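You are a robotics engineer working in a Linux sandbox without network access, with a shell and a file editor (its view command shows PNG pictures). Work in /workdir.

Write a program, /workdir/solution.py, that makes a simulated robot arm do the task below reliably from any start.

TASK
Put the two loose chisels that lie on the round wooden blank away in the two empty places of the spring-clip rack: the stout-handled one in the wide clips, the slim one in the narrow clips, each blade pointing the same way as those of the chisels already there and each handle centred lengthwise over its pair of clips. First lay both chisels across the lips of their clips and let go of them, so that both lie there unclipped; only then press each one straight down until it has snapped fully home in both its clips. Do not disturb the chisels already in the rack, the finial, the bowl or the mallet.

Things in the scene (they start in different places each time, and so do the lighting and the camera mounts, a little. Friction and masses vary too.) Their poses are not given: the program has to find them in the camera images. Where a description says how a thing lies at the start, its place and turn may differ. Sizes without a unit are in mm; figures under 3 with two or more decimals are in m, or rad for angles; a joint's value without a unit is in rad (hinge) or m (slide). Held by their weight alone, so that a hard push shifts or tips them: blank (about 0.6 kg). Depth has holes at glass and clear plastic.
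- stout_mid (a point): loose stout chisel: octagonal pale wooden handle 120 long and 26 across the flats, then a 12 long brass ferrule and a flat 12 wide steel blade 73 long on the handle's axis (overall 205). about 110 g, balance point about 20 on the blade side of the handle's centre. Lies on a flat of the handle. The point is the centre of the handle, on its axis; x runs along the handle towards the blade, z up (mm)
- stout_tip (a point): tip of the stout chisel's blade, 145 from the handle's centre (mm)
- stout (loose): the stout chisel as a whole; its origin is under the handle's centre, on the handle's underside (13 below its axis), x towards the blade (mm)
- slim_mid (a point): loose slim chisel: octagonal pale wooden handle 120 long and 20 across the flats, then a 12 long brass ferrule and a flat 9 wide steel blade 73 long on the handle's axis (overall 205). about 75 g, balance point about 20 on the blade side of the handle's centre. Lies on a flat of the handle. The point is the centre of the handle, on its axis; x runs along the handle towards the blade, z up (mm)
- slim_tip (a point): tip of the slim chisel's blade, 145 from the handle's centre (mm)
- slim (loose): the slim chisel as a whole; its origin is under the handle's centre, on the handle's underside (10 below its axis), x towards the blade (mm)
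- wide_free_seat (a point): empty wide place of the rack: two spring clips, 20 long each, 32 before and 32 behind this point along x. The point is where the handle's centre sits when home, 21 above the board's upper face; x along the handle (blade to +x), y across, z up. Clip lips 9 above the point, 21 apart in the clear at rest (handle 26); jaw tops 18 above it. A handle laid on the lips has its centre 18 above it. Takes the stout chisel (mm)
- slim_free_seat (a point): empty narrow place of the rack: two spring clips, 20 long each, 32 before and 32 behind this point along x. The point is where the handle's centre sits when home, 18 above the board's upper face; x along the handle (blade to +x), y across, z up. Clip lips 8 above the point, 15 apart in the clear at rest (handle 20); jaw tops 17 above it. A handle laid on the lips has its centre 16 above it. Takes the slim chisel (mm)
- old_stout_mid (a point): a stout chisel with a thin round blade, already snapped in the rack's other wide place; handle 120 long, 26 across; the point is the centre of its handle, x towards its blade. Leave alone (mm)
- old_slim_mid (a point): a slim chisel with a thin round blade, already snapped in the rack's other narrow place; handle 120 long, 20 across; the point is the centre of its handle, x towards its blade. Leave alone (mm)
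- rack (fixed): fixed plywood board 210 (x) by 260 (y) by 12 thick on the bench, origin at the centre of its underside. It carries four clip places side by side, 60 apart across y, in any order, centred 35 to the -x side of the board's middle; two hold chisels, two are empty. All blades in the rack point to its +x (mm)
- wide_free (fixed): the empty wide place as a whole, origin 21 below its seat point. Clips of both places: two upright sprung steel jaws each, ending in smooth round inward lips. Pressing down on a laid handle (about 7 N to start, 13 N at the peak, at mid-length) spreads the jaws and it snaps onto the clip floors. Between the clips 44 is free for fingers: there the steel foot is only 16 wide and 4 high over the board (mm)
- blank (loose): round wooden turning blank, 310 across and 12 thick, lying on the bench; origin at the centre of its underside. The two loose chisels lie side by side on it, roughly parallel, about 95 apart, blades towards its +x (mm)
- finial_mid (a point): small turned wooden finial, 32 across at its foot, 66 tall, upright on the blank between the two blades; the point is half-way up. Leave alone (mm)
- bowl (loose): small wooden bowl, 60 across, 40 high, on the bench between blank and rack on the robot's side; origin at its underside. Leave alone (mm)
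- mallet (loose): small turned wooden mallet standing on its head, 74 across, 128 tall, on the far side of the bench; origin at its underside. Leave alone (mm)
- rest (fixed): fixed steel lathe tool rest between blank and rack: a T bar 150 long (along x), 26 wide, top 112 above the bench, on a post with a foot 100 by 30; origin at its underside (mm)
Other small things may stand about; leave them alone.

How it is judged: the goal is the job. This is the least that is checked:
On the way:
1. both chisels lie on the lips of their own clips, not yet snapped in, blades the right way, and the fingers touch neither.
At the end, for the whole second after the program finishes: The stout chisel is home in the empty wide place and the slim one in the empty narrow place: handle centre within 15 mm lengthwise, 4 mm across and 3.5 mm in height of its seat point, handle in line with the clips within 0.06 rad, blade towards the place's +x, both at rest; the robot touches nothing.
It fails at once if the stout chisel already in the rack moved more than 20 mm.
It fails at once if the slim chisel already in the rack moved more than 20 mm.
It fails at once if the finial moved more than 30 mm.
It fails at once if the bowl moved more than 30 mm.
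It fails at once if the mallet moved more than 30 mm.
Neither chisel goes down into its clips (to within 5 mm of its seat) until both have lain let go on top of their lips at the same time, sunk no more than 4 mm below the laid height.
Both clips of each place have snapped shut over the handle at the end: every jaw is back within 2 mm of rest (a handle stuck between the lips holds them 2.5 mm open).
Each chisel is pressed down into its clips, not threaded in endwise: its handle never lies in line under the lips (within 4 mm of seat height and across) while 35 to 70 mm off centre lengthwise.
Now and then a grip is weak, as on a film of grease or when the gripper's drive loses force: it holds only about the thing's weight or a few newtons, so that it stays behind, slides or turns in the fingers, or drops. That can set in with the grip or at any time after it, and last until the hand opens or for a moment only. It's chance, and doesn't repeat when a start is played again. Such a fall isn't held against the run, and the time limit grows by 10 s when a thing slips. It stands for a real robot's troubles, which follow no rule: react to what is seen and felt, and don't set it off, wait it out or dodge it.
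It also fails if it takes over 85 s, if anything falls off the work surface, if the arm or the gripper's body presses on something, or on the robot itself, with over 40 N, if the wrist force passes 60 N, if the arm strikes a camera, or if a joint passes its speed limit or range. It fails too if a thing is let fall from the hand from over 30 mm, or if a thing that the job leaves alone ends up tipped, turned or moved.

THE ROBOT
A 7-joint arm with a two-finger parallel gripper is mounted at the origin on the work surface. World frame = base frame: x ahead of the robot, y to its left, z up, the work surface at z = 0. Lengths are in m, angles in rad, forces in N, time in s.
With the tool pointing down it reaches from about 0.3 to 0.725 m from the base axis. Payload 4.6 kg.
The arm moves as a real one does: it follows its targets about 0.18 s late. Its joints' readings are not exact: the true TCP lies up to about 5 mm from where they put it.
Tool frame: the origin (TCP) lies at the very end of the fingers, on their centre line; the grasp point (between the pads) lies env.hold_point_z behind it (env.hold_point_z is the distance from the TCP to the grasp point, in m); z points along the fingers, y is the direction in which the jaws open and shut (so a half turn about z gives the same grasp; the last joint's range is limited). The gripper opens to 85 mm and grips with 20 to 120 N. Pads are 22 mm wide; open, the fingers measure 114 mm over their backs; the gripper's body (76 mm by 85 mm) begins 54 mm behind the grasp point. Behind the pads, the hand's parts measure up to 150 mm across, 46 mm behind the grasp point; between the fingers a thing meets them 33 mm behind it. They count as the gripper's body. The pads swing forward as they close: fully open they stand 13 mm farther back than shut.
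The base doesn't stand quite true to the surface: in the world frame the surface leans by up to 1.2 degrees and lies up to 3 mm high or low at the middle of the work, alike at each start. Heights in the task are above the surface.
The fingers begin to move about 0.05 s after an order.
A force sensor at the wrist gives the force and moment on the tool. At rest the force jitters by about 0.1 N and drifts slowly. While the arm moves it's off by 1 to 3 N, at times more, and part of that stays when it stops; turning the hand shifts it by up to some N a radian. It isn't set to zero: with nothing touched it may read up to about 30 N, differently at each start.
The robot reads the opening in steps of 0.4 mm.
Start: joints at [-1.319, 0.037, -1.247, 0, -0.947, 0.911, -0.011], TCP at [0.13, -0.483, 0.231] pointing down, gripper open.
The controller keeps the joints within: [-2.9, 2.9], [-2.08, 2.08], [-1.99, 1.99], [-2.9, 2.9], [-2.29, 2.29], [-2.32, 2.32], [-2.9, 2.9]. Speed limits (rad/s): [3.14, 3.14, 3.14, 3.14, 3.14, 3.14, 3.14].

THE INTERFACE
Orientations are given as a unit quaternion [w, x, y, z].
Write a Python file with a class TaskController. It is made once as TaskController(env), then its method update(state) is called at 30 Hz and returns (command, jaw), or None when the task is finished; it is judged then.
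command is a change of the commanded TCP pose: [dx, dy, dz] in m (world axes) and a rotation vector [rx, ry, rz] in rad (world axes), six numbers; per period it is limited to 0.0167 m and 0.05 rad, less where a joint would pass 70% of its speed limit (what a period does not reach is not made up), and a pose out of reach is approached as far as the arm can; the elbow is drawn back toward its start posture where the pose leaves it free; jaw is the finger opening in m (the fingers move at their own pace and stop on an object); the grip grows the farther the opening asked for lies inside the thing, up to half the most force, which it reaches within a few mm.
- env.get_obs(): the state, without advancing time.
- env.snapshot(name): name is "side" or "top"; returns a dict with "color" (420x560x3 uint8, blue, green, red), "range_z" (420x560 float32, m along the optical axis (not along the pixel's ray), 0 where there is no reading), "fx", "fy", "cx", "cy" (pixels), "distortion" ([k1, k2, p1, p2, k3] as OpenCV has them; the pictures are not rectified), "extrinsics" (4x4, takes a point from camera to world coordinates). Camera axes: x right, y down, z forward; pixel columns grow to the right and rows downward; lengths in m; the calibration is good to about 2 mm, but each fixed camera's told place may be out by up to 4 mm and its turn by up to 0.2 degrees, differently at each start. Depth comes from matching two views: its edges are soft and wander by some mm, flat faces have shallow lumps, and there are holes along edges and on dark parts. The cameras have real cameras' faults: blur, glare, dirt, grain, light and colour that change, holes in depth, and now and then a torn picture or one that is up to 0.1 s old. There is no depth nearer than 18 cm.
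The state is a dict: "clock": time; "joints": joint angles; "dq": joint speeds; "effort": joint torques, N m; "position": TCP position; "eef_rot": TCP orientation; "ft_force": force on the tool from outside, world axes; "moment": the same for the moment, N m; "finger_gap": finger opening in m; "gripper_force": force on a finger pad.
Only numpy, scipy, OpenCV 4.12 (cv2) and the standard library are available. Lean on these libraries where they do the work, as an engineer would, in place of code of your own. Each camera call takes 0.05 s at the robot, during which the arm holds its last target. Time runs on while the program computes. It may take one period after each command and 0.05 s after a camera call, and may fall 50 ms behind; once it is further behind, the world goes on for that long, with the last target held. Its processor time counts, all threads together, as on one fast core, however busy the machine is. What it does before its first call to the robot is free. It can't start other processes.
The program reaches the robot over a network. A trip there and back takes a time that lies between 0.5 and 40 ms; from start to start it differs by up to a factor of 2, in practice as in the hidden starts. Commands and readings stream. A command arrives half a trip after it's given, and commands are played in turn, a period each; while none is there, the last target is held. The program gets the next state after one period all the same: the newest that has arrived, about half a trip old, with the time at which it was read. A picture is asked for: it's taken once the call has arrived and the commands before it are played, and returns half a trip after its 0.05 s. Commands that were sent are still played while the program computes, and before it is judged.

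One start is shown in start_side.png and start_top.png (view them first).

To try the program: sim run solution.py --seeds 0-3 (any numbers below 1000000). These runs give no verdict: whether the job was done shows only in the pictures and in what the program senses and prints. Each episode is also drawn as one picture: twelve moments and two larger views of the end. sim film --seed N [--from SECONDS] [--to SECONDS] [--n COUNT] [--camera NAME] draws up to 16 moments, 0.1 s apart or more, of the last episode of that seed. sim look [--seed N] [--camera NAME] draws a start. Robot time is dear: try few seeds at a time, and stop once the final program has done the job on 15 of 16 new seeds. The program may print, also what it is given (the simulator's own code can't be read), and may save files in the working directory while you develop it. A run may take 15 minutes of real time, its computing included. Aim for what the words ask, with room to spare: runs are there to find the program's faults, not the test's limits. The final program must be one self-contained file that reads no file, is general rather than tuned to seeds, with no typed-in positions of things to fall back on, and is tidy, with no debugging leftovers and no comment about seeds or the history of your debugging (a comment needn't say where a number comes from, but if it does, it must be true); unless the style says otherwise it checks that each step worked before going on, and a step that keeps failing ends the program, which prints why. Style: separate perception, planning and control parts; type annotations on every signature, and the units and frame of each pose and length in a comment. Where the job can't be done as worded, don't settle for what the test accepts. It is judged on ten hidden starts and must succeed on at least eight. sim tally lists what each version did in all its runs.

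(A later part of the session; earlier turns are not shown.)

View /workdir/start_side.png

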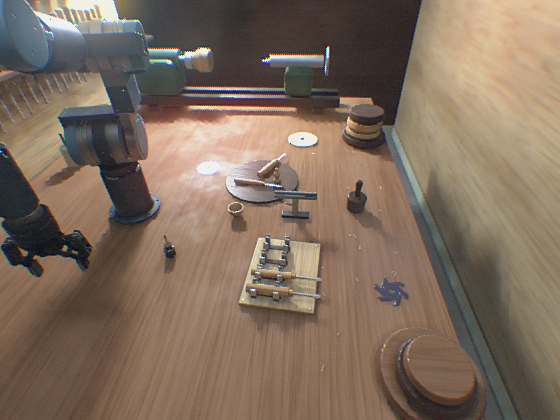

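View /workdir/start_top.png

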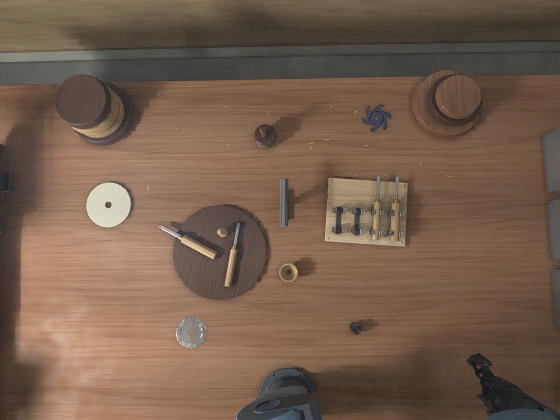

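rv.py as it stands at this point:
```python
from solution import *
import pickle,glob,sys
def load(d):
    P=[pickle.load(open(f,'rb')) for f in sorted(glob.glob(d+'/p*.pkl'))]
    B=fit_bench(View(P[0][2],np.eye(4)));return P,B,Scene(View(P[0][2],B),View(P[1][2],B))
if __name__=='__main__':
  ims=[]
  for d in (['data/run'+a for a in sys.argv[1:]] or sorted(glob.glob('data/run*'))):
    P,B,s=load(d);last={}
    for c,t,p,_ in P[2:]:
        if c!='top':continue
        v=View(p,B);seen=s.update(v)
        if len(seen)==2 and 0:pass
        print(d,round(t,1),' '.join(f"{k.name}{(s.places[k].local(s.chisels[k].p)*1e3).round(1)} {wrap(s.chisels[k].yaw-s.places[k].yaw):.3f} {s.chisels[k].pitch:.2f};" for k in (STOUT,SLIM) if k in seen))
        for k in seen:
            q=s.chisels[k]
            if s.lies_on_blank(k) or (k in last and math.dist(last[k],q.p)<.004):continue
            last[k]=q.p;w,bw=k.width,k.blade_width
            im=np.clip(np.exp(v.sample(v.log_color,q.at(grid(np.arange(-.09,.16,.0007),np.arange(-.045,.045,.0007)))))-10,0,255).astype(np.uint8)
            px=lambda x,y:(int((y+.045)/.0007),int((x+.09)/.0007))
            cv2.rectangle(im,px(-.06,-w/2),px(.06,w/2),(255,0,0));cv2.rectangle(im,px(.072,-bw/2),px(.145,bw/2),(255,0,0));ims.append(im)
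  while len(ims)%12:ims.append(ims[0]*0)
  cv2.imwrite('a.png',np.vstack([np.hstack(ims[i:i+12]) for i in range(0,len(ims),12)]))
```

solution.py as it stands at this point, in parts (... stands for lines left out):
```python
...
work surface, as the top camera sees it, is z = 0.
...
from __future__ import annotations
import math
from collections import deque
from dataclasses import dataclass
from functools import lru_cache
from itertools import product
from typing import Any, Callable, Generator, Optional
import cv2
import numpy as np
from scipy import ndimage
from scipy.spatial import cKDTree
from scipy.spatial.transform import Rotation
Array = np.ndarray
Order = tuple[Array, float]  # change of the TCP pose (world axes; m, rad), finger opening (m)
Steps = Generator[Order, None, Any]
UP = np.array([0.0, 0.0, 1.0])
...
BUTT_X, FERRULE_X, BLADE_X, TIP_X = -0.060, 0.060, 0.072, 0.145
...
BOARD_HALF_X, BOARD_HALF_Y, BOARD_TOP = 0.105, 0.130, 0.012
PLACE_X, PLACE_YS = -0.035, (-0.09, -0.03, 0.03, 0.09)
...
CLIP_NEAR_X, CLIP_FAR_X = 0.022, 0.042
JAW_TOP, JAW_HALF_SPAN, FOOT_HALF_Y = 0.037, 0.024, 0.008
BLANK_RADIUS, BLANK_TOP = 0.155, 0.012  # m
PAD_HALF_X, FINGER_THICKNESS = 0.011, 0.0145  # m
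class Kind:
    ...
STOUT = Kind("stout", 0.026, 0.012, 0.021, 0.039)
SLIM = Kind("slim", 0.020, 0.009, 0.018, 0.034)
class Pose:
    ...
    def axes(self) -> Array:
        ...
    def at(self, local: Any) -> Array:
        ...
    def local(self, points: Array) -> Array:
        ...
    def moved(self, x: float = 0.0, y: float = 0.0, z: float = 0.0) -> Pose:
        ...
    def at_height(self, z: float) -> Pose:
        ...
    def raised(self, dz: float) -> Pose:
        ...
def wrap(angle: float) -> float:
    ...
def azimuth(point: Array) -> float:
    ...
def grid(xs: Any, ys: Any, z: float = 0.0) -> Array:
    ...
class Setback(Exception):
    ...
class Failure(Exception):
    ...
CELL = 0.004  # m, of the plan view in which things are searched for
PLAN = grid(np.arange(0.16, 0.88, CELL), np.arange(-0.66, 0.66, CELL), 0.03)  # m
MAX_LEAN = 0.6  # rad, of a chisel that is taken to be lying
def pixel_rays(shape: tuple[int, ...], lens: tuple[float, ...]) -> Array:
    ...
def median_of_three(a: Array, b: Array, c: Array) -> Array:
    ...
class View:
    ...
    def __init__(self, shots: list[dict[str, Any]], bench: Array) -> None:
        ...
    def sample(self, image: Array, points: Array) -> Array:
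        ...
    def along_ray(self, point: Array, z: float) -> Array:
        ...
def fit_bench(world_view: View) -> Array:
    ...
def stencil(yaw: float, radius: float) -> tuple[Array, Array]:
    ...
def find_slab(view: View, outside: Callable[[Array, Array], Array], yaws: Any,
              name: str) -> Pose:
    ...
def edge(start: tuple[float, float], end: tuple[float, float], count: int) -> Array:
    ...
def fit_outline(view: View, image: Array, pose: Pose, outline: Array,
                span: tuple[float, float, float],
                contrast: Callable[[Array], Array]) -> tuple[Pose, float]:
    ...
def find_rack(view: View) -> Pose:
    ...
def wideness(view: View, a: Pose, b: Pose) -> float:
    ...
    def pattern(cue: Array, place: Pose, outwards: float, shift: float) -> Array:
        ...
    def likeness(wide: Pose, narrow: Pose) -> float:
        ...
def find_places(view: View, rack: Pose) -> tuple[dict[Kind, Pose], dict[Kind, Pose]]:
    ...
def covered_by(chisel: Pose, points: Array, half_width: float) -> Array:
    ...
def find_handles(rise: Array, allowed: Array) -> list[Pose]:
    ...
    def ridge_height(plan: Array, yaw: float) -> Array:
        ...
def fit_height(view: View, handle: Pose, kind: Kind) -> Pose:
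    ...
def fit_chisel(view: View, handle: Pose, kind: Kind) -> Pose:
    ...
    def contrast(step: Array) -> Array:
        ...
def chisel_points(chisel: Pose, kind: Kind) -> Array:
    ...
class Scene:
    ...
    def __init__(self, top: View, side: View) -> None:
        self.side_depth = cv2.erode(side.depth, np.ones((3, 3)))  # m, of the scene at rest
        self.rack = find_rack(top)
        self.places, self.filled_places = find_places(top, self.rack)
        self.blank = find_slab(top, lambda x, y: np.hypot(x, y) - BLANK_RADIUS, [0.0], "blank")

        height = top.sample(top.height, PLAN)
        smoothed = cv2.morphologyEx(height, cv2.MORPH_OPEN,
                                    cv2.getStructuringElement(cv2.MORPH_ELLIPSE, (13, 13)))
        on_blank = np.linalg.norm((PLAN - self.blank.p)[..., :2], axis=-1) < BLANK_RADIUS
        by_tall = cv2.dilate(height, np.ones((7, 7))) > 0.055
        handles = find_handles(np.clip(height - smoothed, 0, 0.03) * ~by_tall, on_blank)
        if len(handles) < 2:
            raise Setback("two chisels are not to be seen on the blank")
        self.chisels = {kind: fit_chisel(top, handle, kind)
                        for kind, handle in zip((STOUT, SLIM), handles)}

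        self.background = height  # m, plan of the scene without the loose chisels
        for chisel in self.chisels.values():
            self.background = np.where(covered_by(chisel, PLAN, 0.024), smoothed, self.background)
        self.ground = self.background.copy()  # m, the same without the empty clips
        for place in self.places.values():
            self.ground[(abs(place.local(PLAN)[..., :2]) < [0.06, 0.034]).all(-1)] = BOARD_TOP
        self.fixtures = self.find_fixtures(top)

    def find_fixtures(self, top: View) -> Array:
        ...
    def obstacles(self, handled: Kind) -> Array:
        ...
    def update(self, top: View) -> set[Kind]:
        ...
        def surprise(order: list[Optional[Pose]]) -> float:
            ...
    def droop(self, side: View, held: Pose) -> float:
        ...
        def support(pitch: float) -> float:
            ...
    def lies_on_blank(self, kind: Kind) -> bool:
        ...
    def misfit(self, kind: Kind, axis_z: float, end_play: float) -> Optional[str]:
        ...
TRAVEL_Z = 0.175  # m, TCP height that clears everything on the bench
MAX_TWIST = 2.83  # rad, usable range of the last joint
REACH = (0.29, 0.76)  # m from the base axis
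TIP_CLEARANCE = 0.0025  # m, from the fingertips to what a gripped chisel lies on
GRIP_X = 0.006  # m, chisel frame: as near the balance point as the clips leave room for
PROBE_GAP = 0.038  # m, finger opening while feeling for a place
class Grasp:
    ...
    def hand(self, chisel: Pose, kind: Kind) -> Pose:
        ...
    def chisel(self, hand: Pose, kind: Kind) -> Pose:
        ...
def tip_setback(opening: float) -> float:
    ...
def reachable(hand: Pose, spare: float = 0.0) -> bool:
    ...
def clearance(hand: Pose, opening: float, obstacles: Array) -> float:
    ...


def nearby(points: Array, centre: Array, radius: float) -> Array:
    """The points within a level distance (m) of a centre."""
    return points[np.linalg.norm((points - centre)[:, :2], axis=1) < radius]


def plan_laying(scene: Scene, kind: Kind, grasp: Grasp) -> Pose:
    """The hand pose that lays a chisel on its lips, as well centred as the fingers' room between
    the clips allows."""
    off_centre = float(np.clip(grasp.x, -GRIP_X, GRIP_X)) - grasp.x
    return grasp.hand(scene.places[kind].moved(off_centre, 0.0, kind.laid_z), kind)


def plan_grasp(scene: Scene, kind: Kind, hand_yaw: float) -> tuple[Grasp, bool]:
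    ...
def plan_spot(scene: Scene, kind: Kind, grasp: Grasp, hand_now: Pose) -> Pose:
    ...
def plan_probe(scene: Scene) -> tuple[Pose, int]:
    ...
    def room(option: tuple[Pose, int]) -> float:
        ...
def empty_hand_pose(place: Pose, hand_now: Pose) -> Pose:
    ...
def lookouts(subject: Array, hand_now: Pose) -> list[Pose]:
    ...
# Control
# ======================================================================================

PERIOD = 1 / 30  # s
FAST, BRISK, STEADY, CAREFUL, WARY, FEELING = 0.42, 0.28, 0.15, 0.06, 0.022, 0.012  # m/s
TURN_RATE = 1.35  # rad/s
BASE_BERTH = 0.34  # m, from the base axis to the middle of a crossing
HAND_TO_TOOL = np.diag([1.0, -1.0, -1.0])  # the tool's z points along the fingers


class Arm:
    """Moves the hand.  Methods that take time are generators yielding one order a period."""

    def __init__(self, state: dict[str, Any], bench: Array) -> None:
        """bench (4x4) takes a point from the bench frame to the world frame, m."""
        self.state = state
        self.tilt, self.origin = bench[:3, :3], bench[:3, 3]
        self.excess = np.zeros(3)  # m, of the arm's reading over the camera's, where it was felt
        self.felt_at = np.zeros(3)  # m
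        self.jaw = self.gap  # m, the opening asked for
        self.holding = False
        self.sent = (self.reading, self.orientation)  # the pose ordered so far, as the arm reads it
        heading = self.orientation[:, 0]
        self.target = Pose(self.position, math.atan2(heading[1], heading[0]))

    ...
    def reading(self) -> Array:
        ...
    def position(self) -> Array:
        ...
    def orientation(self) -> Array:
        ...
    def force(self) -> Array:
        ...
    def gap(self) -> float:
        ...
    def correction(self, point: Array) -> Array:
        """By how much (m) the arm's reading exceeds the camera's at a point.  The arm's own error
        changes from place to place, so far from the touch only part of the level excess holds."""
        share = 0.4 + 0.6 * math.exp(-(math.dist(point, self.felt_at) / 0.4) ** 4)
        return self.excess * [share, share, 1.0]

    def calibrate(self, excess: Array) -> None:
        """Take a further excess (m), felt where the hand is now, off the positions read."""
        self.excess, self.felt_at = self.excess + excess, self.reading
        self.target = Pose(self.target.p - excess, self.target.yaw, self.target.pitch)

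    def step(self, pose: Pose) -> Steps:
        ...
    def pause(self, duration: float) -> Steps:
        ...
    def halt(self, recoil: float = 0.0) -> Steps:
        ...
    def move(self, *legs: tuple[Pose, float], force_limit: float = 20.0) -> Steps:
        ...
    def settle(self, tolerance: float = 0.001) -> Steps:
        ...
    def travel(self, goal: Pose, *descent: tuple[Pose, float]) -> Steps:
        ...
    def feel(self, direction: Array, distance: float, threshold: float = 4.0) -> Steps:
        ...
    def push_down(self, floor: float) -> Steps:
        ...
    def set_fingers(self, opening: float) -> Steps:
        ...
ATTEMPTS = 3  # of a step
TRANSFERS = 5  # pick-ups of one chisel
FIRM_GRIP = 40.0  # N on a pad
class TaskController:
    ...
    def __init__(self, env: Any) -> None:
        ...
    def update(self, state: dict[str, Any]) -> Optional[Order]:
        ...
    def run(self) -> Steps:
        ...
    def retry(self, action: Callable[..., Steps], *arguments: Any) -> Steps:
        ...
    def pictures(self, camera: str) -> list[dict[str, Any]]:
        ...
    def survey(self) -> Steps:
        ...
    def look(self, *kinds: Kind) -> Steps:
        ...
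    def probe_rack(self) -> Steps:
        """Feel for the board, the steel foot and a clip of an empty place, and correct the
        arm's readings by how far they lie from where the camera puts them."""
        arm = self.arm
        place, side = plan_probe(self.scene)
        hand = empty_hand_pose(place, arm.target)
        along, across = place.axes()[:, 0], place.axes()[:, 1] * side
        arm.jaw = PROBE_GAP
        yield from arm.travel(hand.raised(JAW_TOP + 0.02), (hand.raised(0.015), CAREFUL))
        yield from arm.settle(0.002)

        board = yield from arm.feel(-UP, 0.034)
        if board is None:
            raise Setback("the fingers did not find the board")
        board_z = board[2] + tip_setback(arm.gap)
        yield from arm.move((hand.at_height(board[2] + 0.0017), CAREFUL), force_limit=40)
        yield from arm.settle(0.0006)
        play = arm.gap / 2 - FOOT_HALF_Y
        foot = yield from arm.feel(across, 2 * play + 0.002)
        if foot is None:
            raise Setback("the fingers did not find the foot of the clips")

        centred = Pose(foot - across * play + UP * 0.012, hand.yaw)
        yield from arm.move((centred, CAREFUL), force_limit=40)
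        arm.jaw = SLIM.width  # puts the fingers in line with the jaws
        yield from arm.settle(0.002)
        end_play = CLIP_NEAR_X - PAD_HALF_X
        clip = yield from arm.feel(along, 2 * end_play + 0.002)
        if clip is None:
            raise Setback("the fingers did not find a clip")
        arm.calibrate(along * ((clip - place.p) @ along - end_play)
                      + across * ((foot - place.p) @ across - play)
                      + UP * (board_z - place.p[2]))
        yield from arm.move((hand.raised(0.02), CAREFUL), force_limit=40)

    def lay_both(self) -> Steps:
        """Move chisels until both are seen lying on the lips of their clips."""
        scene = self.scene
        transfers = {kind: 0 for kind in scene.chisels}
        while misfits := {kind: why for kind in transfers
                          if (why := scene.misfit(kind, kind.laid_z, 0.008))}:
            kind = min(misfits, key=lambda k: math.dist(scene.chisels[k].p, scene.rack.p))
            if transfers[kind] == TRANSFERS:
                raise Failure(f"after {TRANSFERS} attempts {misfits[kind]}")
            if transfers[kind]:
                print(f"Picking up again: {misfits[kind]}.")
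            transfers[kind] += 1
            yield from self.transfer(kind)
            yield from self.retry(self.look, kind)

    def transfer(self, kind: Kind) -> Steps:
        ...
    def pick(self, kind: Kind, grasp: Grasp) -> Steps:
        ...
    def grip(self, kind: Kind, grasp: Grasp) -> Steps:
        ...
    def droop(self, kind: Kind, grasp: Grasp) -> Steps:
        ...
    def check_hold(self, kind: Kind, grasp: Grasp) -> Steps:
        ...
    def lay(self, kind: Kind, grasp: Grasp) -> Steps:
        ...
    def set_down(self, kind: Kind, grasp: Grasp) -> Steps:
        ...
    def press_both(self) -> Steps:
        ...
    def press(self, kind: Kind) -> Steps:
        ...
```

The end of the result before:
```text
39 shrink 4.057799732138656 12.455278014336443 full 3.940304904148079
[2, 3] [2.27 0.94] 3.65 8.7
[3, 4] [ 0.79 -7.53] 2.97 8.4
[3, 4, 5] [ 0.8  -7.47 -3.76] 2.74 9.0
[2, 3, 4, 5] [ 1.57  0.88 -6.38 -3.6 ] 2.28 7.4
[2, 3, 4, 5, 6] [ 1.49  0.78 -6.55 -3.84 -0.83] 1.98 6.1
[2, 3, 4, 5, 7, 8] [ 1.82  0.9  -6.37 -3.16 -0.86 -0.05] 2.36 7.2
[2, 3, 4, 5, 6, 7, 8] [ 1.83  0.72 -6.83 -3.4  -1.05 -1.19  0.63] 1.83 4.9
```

```bash
cd /workdir; cat > e13.py <<'E'
exec(open('ed.py').read())
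rep('        """By how much (m) the arm','        self.target = Pose(self.target.p - excess','''        """By how much (m) the arm's reading exceeds the camera's at a point, m."""
        return self.excess + self.drift @ (point - self.felt_at)

    def calibrate(self, excess: Array, camera_height: float) -> None:
        """Take a further excess (m), felt where the hand is now, off the positions read.  A camera
        that takes the bench to be too far below it (m) also sees level distances too long."""
        self.excess, self.felt_at = self.excess + excess, self.reading
        self.drift = ARM_DRIFT - np.diag([1.0, 1.0, 0.0]) * self.excess[2] / camera_height
''')
sub("        self.felt_at = np.zeros(3)  # m\n","        self.felt_at = np.zeros(3)  # m\n        self.drift = np.zeros((3, 3))  # m of further excess per m away from there\n")
sub("HAND_TO_TOOL = ","# How this arm's reading drifts against the top camera's across the bench, m per m, as measured.\nARM_DRIFT = np.array([[-0.0065, -0.0038, 0.0], [0.0038, -0.0065, 0.0], [0.0, 0.0, 0.0]])\nHAND_TO_TOOL = ")
sub("UP * (board_z - place.p[2]))","UP * (board_z - place.p[2]), self.scene.camera_height)")
sub("        self.rack = find_rack(top)\n","        self.camera_height = float(top.mount[2, 3])  # m, of the top camera\n        self.rack = find_rack(top)\n")
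open('solution.py','w').write(s)
E
python3 e13.py; awk 'length>100{print FNR}' solution.py; python3 mkdev.py; sim run dev.py --seeds 107,16 | grep -v '^ */work'
```

```text
seed 107: ran (50.73 s, 1.03 s of it while the program computed)
  peaks (forces smoothed over 0.04 s; joint_speed as a share of its limit): {'wrist_N': 28.23, 'joint_speed': 0.58}
  printed:
    10.0 calibrate [-0.5, 7.7, 5.6]
    17.2 pick slim x=0.006 flip=False open=0.042 gap=0.0182 f=59 room=14
    22.4 lay dz=0.4
    24.4 update stout[-106.0, -410.0, 12.1] 1.610 0.00; slim[3.0, -0.1, 30.8] 0.002 0.00;
    31.8 pick stout x=0.006 flip=False open=0.048 gap=0.0244 f=59 room=81
    36.9 lay dz=0.5
    39.0 update stout[5.2, -0.3, 39.0] 0.001 0.00; slim[3.0, -0.2, 30.7] 0.002 0.00;
    43.7 push_down -0.4
    46.9 push_down -0.2
    49.0 update stout[4.3, 0.0, 21.1] -0.002 0.00; slim[2.7, 0.1, 16.3] -0.005 0.00;
    Done: both chisels are home.
seed 16: ran (62.37 s, 1.09 s of it while the program computed)
  peaks (forces smoothed over 0.04 s; joint_speed as a share of its limit): {'wrist_N': 25.39, 'joint_speed': 0.59}
  printed:
    8.9 calibrate [4.9, 6.2, 0.1]
    16.4 pick slim x=0.042 flip=False open=0.042 gap=0.0182 f=58 room=21
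    21.5 update slim[-97.4, 603.7, 9.4] -2.052 0.00; stout[-244.4, 700.8, 12.2] -1.457 0.00;
    Picking up again: the slim chisel is off by -97 mm lengthwise, 604 mm across, -25 mm in height and -2.05 rad.
    27.7 pick slim x=0.006 flip=False open=0.042 gap=0.0182 f=59 room=16
    33.3 lay dz=0.8
    35.5 update slim[3.4, -0.2, 32.9] -0.001 0.00;
    42.5 pick stout x=0.006 flip=False open=0.048 gap=0.0244 f=59 room=36
    48.0 lay dz=1.0
    50.4 update slim[3.4, -0.5, 33.1] 0.002 0.00; stout[1.0, -0.5, 38.7] 0.002 0.00;
    55.3 push_down -0.2
    58.5 push_down -0.3
    60.7 update slim[2.9, -1.3, 18.0] 0.005 0.00; stout[0.9, -0.2, 20.0] -0.005 0.00;
    Done: both chisels are home.
seed 16 drawn, picture: /workdir/pics/film_82_16.png
seed 107 drawn, picture: /workdir/pics/film_82_107.png
2 run
```

```bash
cd /workdir; sim run solution.py --seeds 200-207 | grep -v 'printed\|drawn'; sim tally | tail -1
```

```text
seed 200: ran (50.74 s, 0.91 s of it while the program computed)
  peaks (forces smoothed over 0.04 s; joint_speed as a share of its limit): {'wrist_N': 30.66, 'joint_speed': 0.45}
    Done: both chisels are home.
seed 201: ran (47.33 s, 0.92 s of it while the program computed)
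  peaks (forces smoothed over 0.04 s; joint_speed as a share of its limit): {'wrist_N': 26.92, 'joint_speed': 0.52}
    Done: both chisels are home.
seed 202: ran (48.6 s, 0.88 s of it while the program computed)
  peaks (forces smoothed over 0.04 s; joint_speed as a share of its limit): {'wrist_N': 31.55, 'joint_speed': 0.55}
    Done: both chisels are home.
seed 203: ran (50.78 s, 0.89 s of it while the program computed)
  peaks (forces smoothed over 0.04 s; joint_speed as a share of its limit): {'wrist_N': 26.96, 'joint_speed': 0.42}
    Done: both chisels are home.
seed 204: ran (49.05 s, 0.87 s of it while the program computed)
  peaks (forces smoothed over 0.04 s; joint_speed as a share of its limit): {'wrist_N': 28.43, 'joint_speed': 0.39}
    Done: both chisels are home.
seed 205: ran (62.39 s, 1.01 s of it while the program computed)
  peaks (forces smoothed over 0.04 s; joint_speed as a share of its limit): {'wrist_N': 28.33, 'joint_speed': 0.58}
    Picking up again: the slim chisel is off by 74 mm lengthwise, -523 mm across, -26 mm in height and 1.86 rad.
    Done: both chisels are home.
seed 206: ran (62.8 s, 0.97 s of it while the program computed)
  peaks (forces smoothed over 0.04 s; joint_speed as a share of its limit): {'wrist_N': 26.28, 'joint_speed': 0.6}
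    Picking up again: the stout chisel is off by 38 mm lengthwise, -538 mm across, -25 mm in height and 1.14 rad.
    Done: both chisels are home.
seed 207: ran (49.26 s, 0.9 s of it while the program computed)
  peaks (forces smoothed over 0.04 s; joint_speed as a share of its limit): {'wrist_N': 26.31, 'joint_speed': 0.36}
    Done: both chisels are home.
8 run
version 18, solution.py as it stands: 8 runs, on seeds 200-207; peak wrist force 32 N, highest fall 1 mm, largest shift of a thing to be left alone 0 mm
```

```bash
cd /workdir; sim run solution.py --seeds 208-215 | grep -v 'printed\|drawn'; sim tally | tail -2; python3 - <<'E'
import cv2,glob,numpy as np
ims=[]
for s in range(200,216):
    f=sorted(glob.glob(f'pics/film_*_{s}.png'))[-1];im=cv2.imread(f)[675:,:600]
    ims.append(cv2.resize(im[130:330,120:480],None,fx=1.3,fy=1.3,interpolation=2))
cv2.imwrite('a.png',np.vstack([np.hstack(ims[i:i+4]) for i in range(0,16,4)]))
E
```

View /workdir/a.png

```text
seed 208: ran (52.36 s, 1.05 s of it while the program computed)
  peaks (forces smoothed over 0.04 s; joint_speed as a share of its limit): {'wrist_N': 57.97, 'joint_speed': 0.44}
    Setback with the stout chisel: the hand ran into something.
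    Picking up again: the stout chisel is off by -16 mm lengthwise, -499 mm across, -26 mm in height and -0.39 rad.
    Done: both chisels are home.
seed 209: ran (45.53 s, 0.91 s of it while the program computed)
  peaks (forces smoothed over 0.04 s; joint_speed as a share of its limit): {'wrist_N': 26.95, 'joint_speed': 0.36}
    Done: both chisels are home.
seed 210: ran (59.63 s, 1.07 s of it while the program computed)
  peaks (forces smoothed over 0.04 s; joint_speed as a share of its limit): {'wrist_N': 29.17, 'joint_speed': 0.47}
    Picking up again: the stout chisel is off by 46 mm lengthwise, 542 mm across, -25 mm in height and 2.75 rad.
    Done: both chisels are home.
seed 211: ran (63.77 s, 1.05 s of it while the program computed)
  peaks (forces smoothed over 0.04 s; joint_speed as a share of its limit): {'wrist_N': 28.78, 'joint_speed': 0.43}
    Picking up again: the stout chisel is off by 36 mm lengthwise, -477 mm across, -25 mm in height and -2.52 rad.
    Done: both chisels are home.
seed 212: ran (49.04 s, 0.88 s of it while the program computed)
  peaks (forces smoothed over 0.04 s; joint_speed as a share of its limit): {'wrist_N': 29.2, 'joint_speed': 0.3}
    Done: both chisels are home.
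seed 213: ran (49.55 s, 0.83 s of it while the program computed)
  peaks (forces smoothed over 0.04 s; joint_speed as a share of its limit): {'wrist_N': 30.48, 'joint_speed': 0.59}
    Done: both chisels are home.
seed 214: ran (63.03 s, 0.99 s of it while the program computed)
  peaks (forces smoothed over 0.04 s; joint_speed as a share of its limit): {'wrist_N': 29.42, 'joint_speed': 0.58}
    Picking up again: the slim chisel is off by -184 mm lengthwise, -402 mm across, -26 mm in height and 1.93 rad.
    Done: both chisels are home.
seed 215: ran (61.44 s, 1.03 s of it while the program computed)
  peaks (forces smoothed over 0.04 s; joint_speed as a share of its limit): {'wrist_N': 25.67, 'joint_speed': 0.58}
    Picking up again: the slim chisel is off by -122 mm lengthwise, -642 mm across, -24 mm in height and 2.98 rad.
    Done: both chisels are home.
8 run
version 17, dev.py: 2 runs, on seeds 16,107; peak wrist force 28 N, highest fall 0 mm, largest shift of a thing to be left alone 0 mm
version 18, solution.py as it stands: 16 runs, on seeds 200-215; peak wrist force 58 N, highest fall 8 mm, largest shift of a thing to be left alone 0 mm
```

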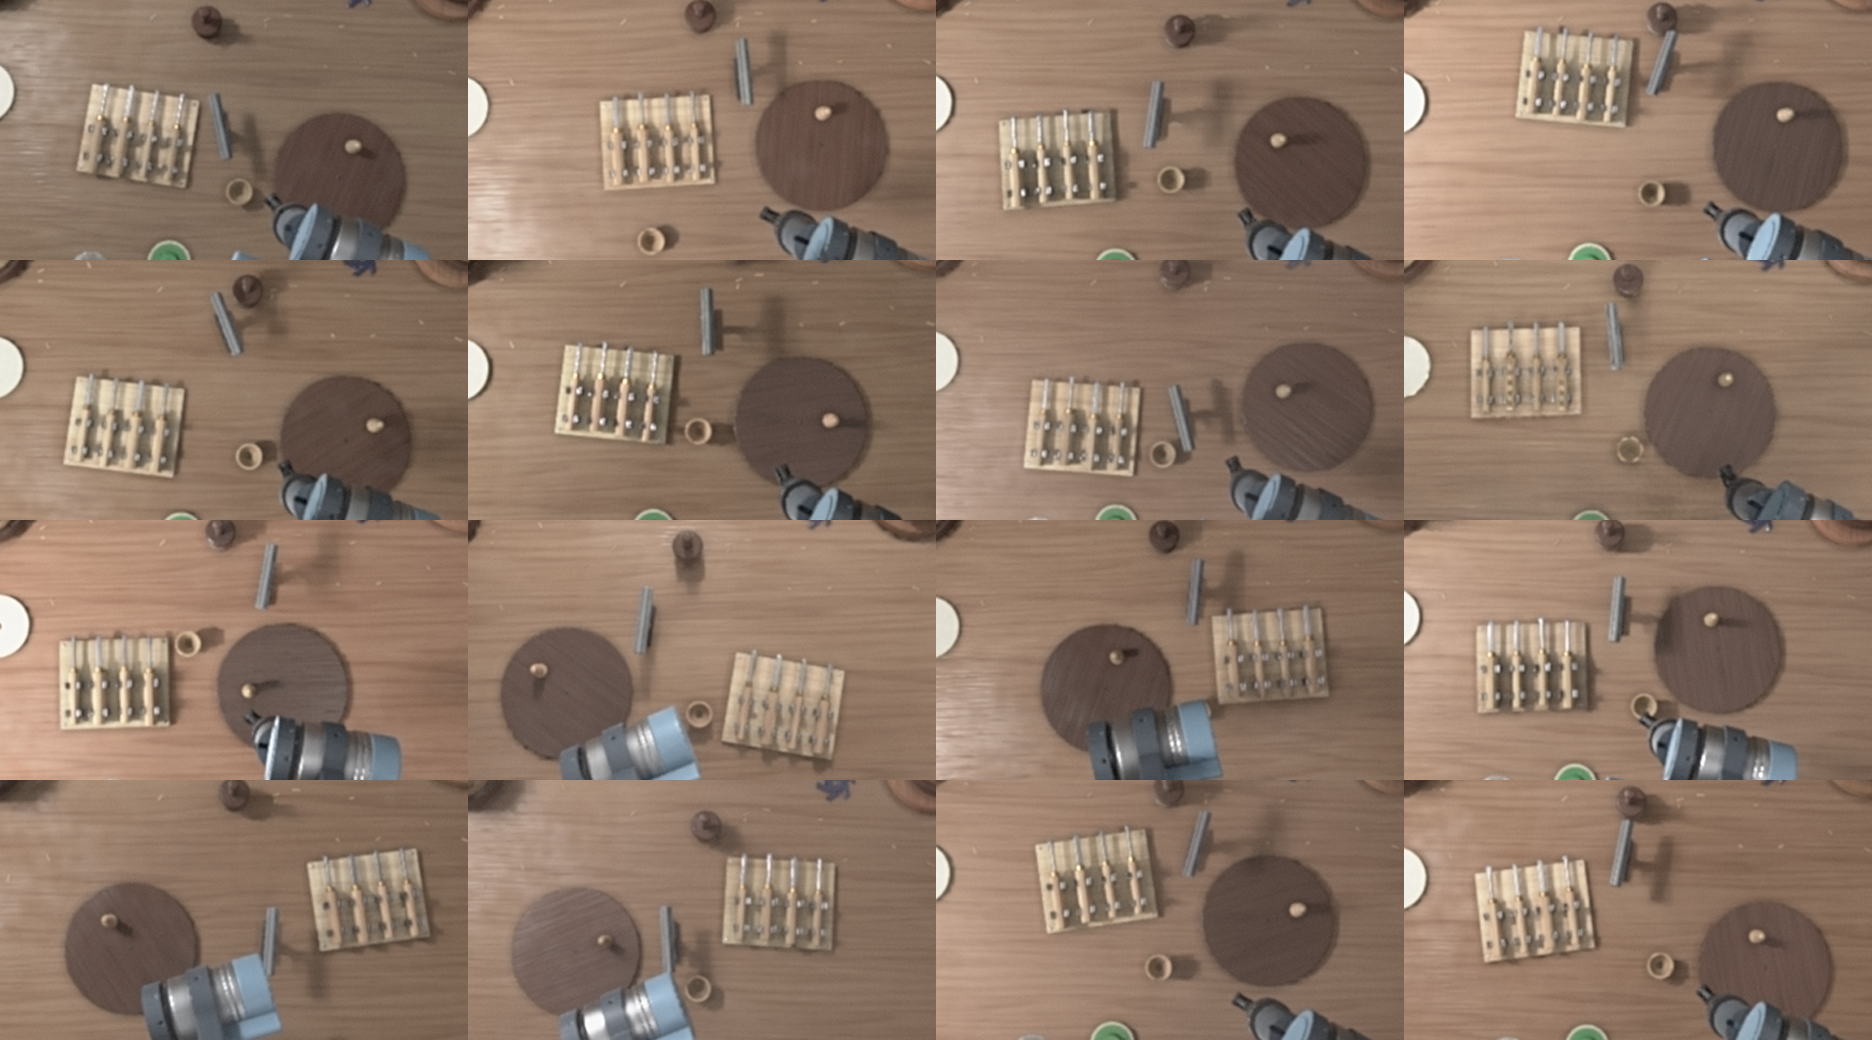

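```bash
cd /workdir; sed -i 's/<22 else/<34 else/' h_log.py; python3 mkdev.py h_log.py; sim run dev.py --seeds 208 | tee o.txt; cat > t.py <<'E'
from rv import *
import re
np.set_printoptions(suppress=True,linewidth=200)
d=re.search(r'/workdir/data/run\d+',open('o.txt').read())[0]
log,_=pickle.load(open(d+'/log.pkl','rb'));P,B,s=load(d)
for k,c in s.chisels.items():print(k.name,c,plan_grasp(s,k,0))
F=np.array([l[0]['ft_force']-log[0][0]['ft_force'] for l in log]);i=np.linalg.norm(F,axis=1).argmax()
for st,tp,j in log[i-40:i+10:2]:print(round(st['clock'],2),(tp*1e3).round(0),((st['position']-B[:3,3])@B[:3,:3]*1e3).round(0),(st['ft_force']-log[0][0]['ft_force']).round(1),(st['moment']-log[0][0]['moment']).round(2),st['joints'].round(2),round(st['finger_gap'],3),round(st['gripper_force']))
E
python3 t.py
```

```text
seed 208: ran (35.32 s, 0.73 s of it while the program computed)
  peaks (forces smoothed over 0.04 s; joint_speed as a share of its limit): {'wrist_N': 57.15, 'joint_speed': 0.44}
  printed:
    /workdir/data/run1171669
    9.4 calibrate [-2.7, 0.8, 4.3]
    16.1 pick slim x=0.006 flip=False open=0.042 gap=0.0182 f=59 room=13
    21.0 lay dz=0.1
    22.9 update slim[3.1, 0.0, 32.1] -0.002 0.00;
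    Setback with the stout chisel: the hand ran into something.
    27.6 update stout[-16.0, -499.0, 14.6] -0.394 0.00;
    Picking up again: the stout chisel is off by -16 mm lengthwise, -499 mm across, -24 mm in height and -0.39 rad.
seed 208 drawn, picture: /workdir/pics/film_99_208.png
1 run
stout Pose(p=array([ 0.44560043, -0.1553007 ,  0.02560964]), yaw=np.float64(-0.1840216100213718), pitch=0.0) (Grasp(x=0.006, flipped=False, opening=0.048), np.True_)
slim Pose(p=array([ 0.52443811, -0.04529927,  0.01952152]), yaw=np.float64(-1.3245524945513025), pitch=0.0) (Grasp(x=0.006, flipped=False, opening=0.041999999999999996), np.True_)
24.24 [ 451. -156.  175.] [ 448. -149.  179.] [ 0.4 -0.3 -0.3] [-0.04 -0.01 -0.19] [-0.35 -0.03 -1.44  0.02 -0.96  0.78 -0.16] 0.048 0
24.31 [ 451. -156.  175.] [ 449. -150.  179.] [-0.  -0.   0.1] [-0.03 -0.01 -0.19] [-0.36 -0.03 -1.43  0.02 -0.96  0.79 -0.16] 0.048 0
24.38 [ 451. -156.  172.] [ 450. -150.  179.] [0.1 0.2 0.1] [-0.03  0.   -0.18] [-0.36 -0.02 -1.43  0.02 -0.96  0.79 -0.17] 0.048 0
24.44 [ 451. -156.  165.] [ 450. -151.  179.] [-0.1 -0.   0.2] [-0.03  0.   -0.19] [-0.36 -0.02 -1.43  0.02 -0.96  0.79 -0.17] 0.048 0
24.51 [ 451. -156.  153.] [ 451. -151.  178.] [ 0.2 -0.4  0.8] [-0.02  0.   -0.2 ] [-0.36 -0.02 -1.43  0.02 -0.96  0.78 -0.17] 0.048 0
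24.57 [ 451. -156.  137.] [ 451. -151.  173.] [0.6 0.1 0.9] [-0.04 -0.   -0.19] [-0.36 -0.02 -1.44  0.02 -0.96  0.77 -0.17] 0.048 0
24.64 [ 451. -156.  120.] [ 451. -151.  164.] [ 0.6 -0.2  0.9] [-0.03  0.   -0.19] [-0.36 -0.02 -1.46  0.01 -0.95  0.76 -0.17] 0.048 0
24.71 [ 451. -156.  105.] [ 451. -151.  151.] [0.3 0.1 1.1] [-0.03  0.01 -0.21] [-0.36 -0.02 -1.49  0.01 -0.95  0.74 -0.17] 0.048 0
24.77 [ 451. -156.   92.] [ 451. -152.  136.] [ 0.8 -0.2  0.3] [-0.02  0.   -0.19] [-0.36 -0.01 -1.51  0.01 -0.94  0.71 -0.17] 0.048 0
24.84 [ 451. -156.   80.] [ 451. -152.  121.] [ 0.7 -0.3 -0.2] [-0.02 -0.01 -0.2 ] [-0.35 -0.01 -1.54  0.01 -0.93  0.69 -0.17] 0.048 0
24.91 [ 451. -156.   70.] [ 451. -152.  107.] [ 1.   0.4 -0.1] [-0.03  0.01 -0.18] [-0.35  0.   -1.56  0.01 -0.92  0.67 -0.17] 0.048 0
24.98 [ 451. -156.   61.] [ 451. -152.   95.] [-0.5  0.1 -0.4] [-0.03  0.   -0.2 ] [-0.35  0.01 -1.58  0.01 -0.92  0.65 -0.17] 0.048 0
25.04 [ 451. -156.   53.] [ 451. -151.   83.] [0.8 0.4 0.2] [-0.04  0.01 -0.18] [-0.35  0.02 -1.6   0.01 -0.91  0.63 -0.17] 0.048 0
25.11 [ 451. -156.   47.] [ 451. -151.   73.] [ 0.6 -0.1 -0.2] [-0.02  0.   -0.18] [-0.35  0.02 -1.61  0.01 -0.9   0.62 -0.17] 0.048 0
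25.18 [ 451. -156.   42.] [ 451. -151.   65.] [ 0.1 -0.4 -0.6] [-0.03  0.01 -0.18] [-0.35  0.03 -1.63  0.01 -0.89  0.6  -0.17] 0.048 0
25.24 [ 451. -156.   38.] [ 451. -151.   58.] [-0.3 -0.4 -0.4] [-0.03  0.01 -0.19] [-0.35  0.04 -1.64  0.01 -0.89  0.59 -0.17] 0.048 0
25.31 [ 451. -156.   34.] [ 451. -151.   52.] [0.2 0.1 0.1] [-0.02  0.   -0.2 ] [-0.35  0.04 -1.64  0.01 -0.88  0.58 -0.17] 0.048 0
25.38 [ 451. -156.   30.] [ 451. -151.   47.] [ 0.1 -0.  -0. ] [-0.03  0.01 -0.19] [-0.35  0.05 -1.65  0.01 -0.88  0.58 -0.17] 0.048 0
25.44 [ 451. -156.   27.] [ 451. -151.   42.] [ 0.2  0.5 -0.1] [-0.02  0.   -0.19] [-0.35  0.05 -1.66  0.01 -0.87  0.57 -0.17] 0.048 0
25.51 [ 451. -156.   24.] [ 451. -151.   38.] [-4.  -2.6 32.3] [-1.39  0.91 -0.29] [-0.35  0.05 -1.66  0.01 -0.87  0.57 -0.17] 0.048 17
25.57 [ 452. -157.   41.] [ 452. -152.   37.] [-13.5  -2.4  68.1] [-2.06  2.74 -0.51] [-0.35  0.06 -1.66  0.01 -0.87  0.56 -0.17] 0.048 34
25.64 [ 452. -157.   41.] [ 453. -153.   37.] [-2.1 -1.2 13.3] [-0.55  0.51 -0.25] [-0.35  0.06 -1.66  0.01 -0.87  0.56 -0.17] 0.048 7
25.71 [ 452. -157.   41.] [ 452. -152.   40.] [ 0.5  0.3 -0. ] [-0.02  0.01 -0.2 ] [-0.35  0.05 -1.66  0.01 -0.87  0.57 -0.17] 0.048 0
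25.77 [ 452. -157.   41.] [ 451. -152.   42.] [0.2 0.2 0.7] [-0.02  0.02 -0.19] [-0.35  0.05 -1.66  0.01 -0.87  0.57 -0.17] 0.048 0
25.84 [ 452. -157.   42.] [ 451. -152.   43.] [ 0.6 -0.1  0.4] [-0.04 -0.   -0.19] [-0.35  0.05 -1.66  0.01 -0.87  0.57 -0.17] 0.048 0
```

```bash
cd /workdir; cat > t.py <<'E'
from rv import *
P,B,s=load('data/run1171669');ims=[];c0=Pose(s.chisels[STOUT].p)
for c,t,p,_ in P:
    if c!='top':continue
    v=View(p,B)
    if t>1:s.update(v)
    print(t,s.chisels[STOUT])
    im=np.clip(np.exp(v.sample(v.log_color,c0.at(grid(np.arange(.2,-.12,-.0006),np.arange(.18,-.12,-.0006)))))-10,0,255).astype(np.uint8)
    l=c0.local(s.chisels[STOUT].at([[-.06,-.013,0],[-.06,.013,0],[.06,.013,0],[.145,0,0],[.06,-.013,0]]))
    cv2.polylines(im,[np.c_[(.18-l[:,1])/.0006,(.2-l[:,0])/.0006].astype(np.int32)],True,(255,0,0));ims.append(im)
cv2.imwrite('a.png',np.hstack(ims))
E
python3 t.py
```

View /workdir/a.png

```text
0.0 Pose(p=array([ 0.44560043, -0.1553007 ,  0.02560964]), yaw=np.float64(-0.1840216100213718), pitch=0.0)
22.9083 Pose(p=array([ 0.44560043, -0.1553007 ,  0.02560964]), yaw=np.float64(-0.1840216100213718), pitch=0.0)
27.6083 Pose(p=array([ 0.43657424, -0.16447381,  0.02656138]), yaw=np.float64(-0.3771435261431686), pitch=0.0)
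```

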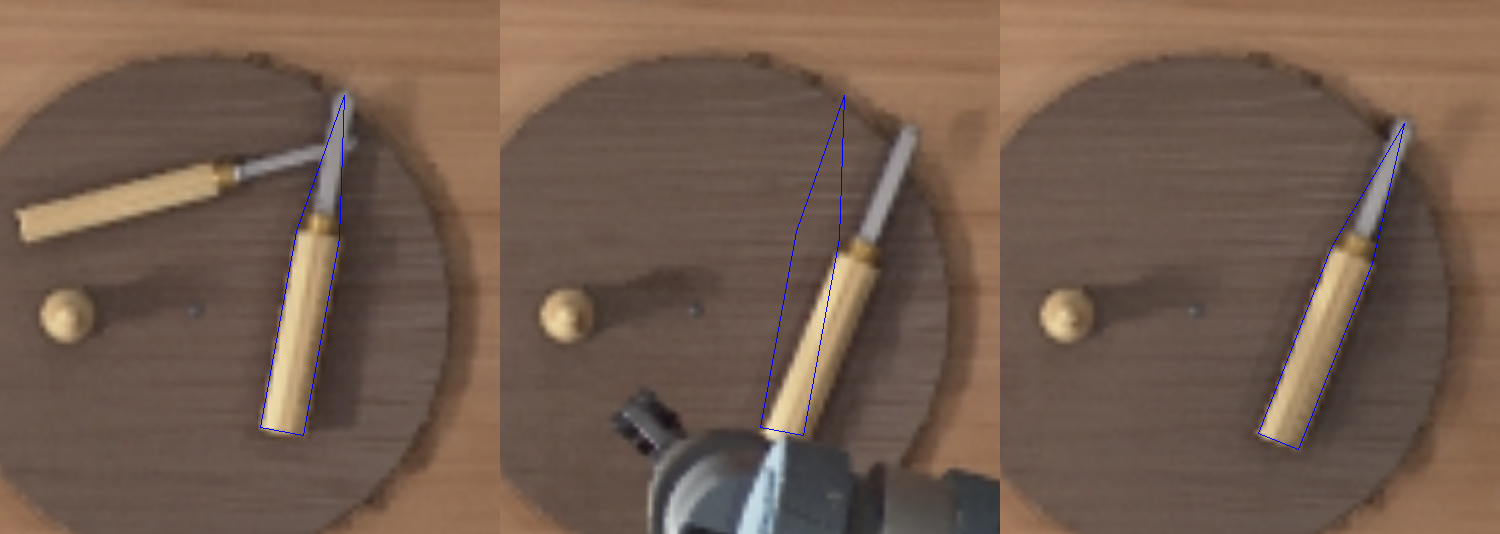

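```bash
cd /workdir; cat > e14.py <<'E'
exec(open('ed.py').read())
sub("def plan_laying(",'''def plan_next(scene: Scene, pending: list[Kind]) -> Kind:
    """The chisel to move next: the upper one if they may overlap, else the one nearer the rack."""
    stout, slim = (chisel_points(scene.chisels[kind], kind)[:, :2] for kind in (STOUT, SLIM))
    if cKDTree(stout).query(slim)[0].min() < 0.012:
        return max(pending, key=lambda kind: scene.chisels[kind].p[2] + kind.width / 2)
    return min(pending, key=lambda kind: math.dist(scene.chisels[kind].p, scene.rack.p))


def plan_laying(''')
sub("kind = min(misfits, key=lambda k: math.dist(scene.chisels[k].p, scene.rack.p))","kind = plan_next(scene, list(misfits))")
sub("yield from self.retry(self.look, kind)","yield from self.retry(self.look, kind, *(other for other in misfits if other != kind))")
open('solution.py','w').write(s)
E
python3 e14.py; awk 'length>100{print FNR}' solution.py; sim run solution.py --seeds 208,104 | grep -v 'printed\|drawn';  sim run solution.py --seeds 300-307 | grep -v 'printed\|drawn'; sim tally | tail -1
```

```text
seed 208: ran (47.67 s, 0.9 s of it while the program computed)
  peaks (forces smoothed over 0.04 s; joint_speed as a share of its limit): {'wrist_N': 26.69, 'joint_speed': 0.43}
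    Done: both chisels are home.
seed 104: ran (52.5 s, 1.03 s of it while the program computed)
  peaks (forces smoothed over 0.04 s; joint_speed as a share of its limit): {'wrist_N': 30.76, 'joint_speed': 0.36}
    Done: both chisels are home.
2 run
seed 300: ran (51.42 s, 1.03 s of it while the program computed)
  peaks (forces smoothed over 0.04 s; joint_speed as a share of its limit): {'wrist_N': 28.97, 'joint_speed': 0.4}
    Done: both chisels are home.
seed 301: ran (61.72 s, 1.07 s of it while the program computed)
  peaks (forces smoothed over 0.04 s; joint_speed as a share of its limit): {'wrist_N': 28.86, 'joint_speed': 0.58}
    Picking up again: the stout chisel is off by 240 mm lengthwise, 497 mm across, -28 mm in height and 2.62 rad.
    Done: both chisels are home.
seed 302: ran (46.38 s, 0.92 s of it while the program computed)
  peaks (forces smoothed over 0.04 s; joint_speed as a share of its limit): {'wrist_N': 29.98, 'joint_speed': 0.31}
    Done: both chisels are home.
seed 303: ran (63.68 s, 1.23 s of it while the program computed)
  peaks (forces smoothed over 0.04 s; joint_speed as a share of its limit): {'wrist_N': 29.63, 'joint_speed': 0.54}
    Picking up again: the slim chisel is off by 60 mm lengthwise, 413 mm across, -23 mm in height and -2.70 rad.
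    Done: both chisels are home.
seed 304: ran (48.02 s, 0.86 s of it while the program computed)
  peaks (forces smoothed over 0.04 s; joint_speed as a share of its limit): {'wrist_N': 31.86, 'joint_speed': 0.39}
    Done: both chisels are home.
seed 305: ran (62.74 s, 1.22 s of it while the program computed)
  peaks (forces smoothed over 0.04 s; joint_speed as a share of its limit): {'wrist_N': 39.55, 'joint_speed': 0.56}
    Picking up again: the stout chisel is off by -39 mm lengthwise, 407 mm across, -26 mm in height and -0.38 rad.
    Done: both chisels are home.
seed 306: ran (49.15 s, 0.81 s of it while the program computed)
  peaks (forces smoothed over 0.04 s; joint_speed as a share of its limit): {'wrist_N': 29.15, 'joint_speed': 0.59}
    Done: both chisels are home.
seed 307: ran (46.83 s, 0.88 s of it while the program computed)
  peaks (forces smoothed over 0.04 s; joint_speed as a share of its limit): {'wrist_N': 30.73, 'joint_speed': 0.58}
    Done: both chisels are home.
8 run
version 20, solution.py as it stands: 10 runs, on seeds 104,208,300-307; peak wrist force 40 N, highest fall 1 mm, largest shift of a thing to be left alone 0 mm
```

```bash
cd /workdir; sim run solution.py --seeds 308-315 | grep -v 'printed\|drawn'; sim tally | tail -1; python3 - <<'E'
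import cv2,glob,numpy as np
ims=[]
for s in range(300,316):
    f=sorted(glob.glob(f'pics/film_*_{s}.png'))[-1];im=cv2.imread(f)[675:,:600]
    ims.append(cv2.resize(im[130:330,120:480],None,fx=1.3,fy=1.3,interpolation=2))
cv2.imwrite('a.png',np.vstack([np.hstack(ims[i:i+4]) for i in range(0,16,4)]))
import ast
t=ast.parse(open('solution.py').read())
print([n.name for n in ast.walk(t) if isinstance(n,ast.FunctionDef) and (n.returns is None or any(a.annotation is None and a.arg!='self' for a in n.args.args))])
E
grep -n -i 'seed\|debug\|open(' solution.py
```

View /workdir/a.png

```text
seed 308: ran (48.26 s, 1.07 s of it while the program computed)
  peaks (forces smoothed over 0.04 s; joint_speed as a share of its limit): {'wrist_N': 32.47, 'joint_speed': 0.39}
    Done: both chisels are home.
seed 309: ran (48.44 s, 1.09 s of it while the program computed)
  peaks (forces smoothed over 0.04 s; joint_speed as a share of its limit): {'wrist_N': 29.45, 'joint_speed': 0.38}
    Done: both chisels are home.
seed 310: ran (47.28 s, 0.92 s of it while the program computed)
  peaks (forces smoothed over 0.04 s; joint_speed as a share of its limit): {'wrist_N': 33.79, 'joint_speed': 0.53}
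    Done: both chisels are home.
seed 311: ran (50.5 s, 1.05 s of it while the program computed)
  peaks (forces smoothed over 0.04 s; joint_speed as a share of its limit): {'wrist_N': 27.01, 'joint_speed': 0.58}
    Done: both chisels are home.
seed 312: ran (49.03 s, 0.88 s of it while the program computed)
  peaks (forces smoothed over 0.04 s; joint_speed as a share of its limit): {'wrist_N': 27.92, 'joint_speed': 0.57}
    Done: both chisels are home.
seed 313: ran (61.63 s, 1.21 s of it while the program computed)
  peaks (forces smoothed over 0.04 s; joint_speed as a share of its limit): {'wrist_N': 33.67, 'joint_speed': 0.43}
    Picking up again: the stout chisel is off by -115 mm lengthwise, -457 mm across, -26 mm in height and 0.39 rad.
    Done: both chisels are home.
seed 314: ran (51.01 s, 0.92 s of it while the program computed)
  peaks (forces smoothed over 0.04 s; joint_speed as a share of its limit): {'wrist_N': 28.84, 'joint_speed': 0.41}
    Done: both chisels are home.
seed 315: ran (53.96 s, 1.08 s of it while the program computed)
  peaks (forces smoothed over 0.04 s; joint_speed as a share of its limit): {'wrist_N': 31.01, 'joint_speed': 0.52}
    Done: both chisels are home.
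8 run
version 20, solution.py as it stands: 18 runs, on seeds 104,208,300-315; peak wrist force 40 N, highest fall 1 mm, largest shift of a thing to be left alone 0 mm
[]
```

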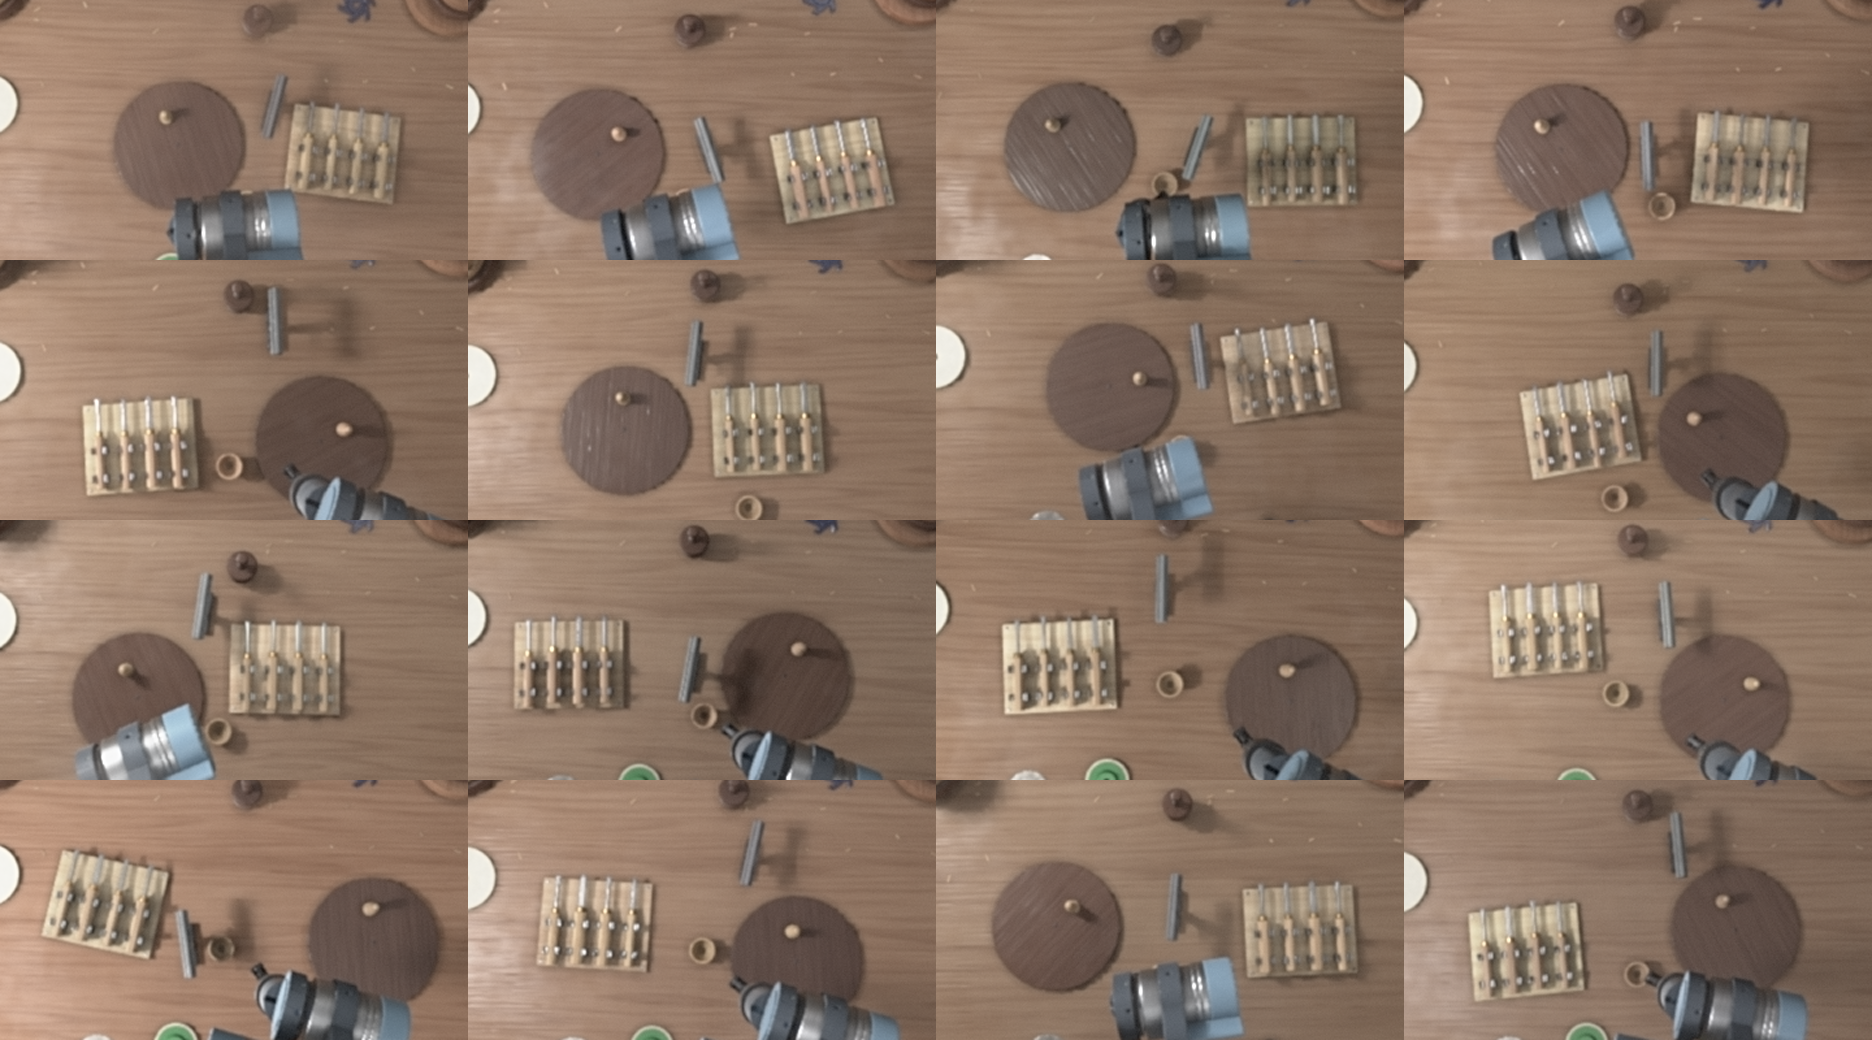

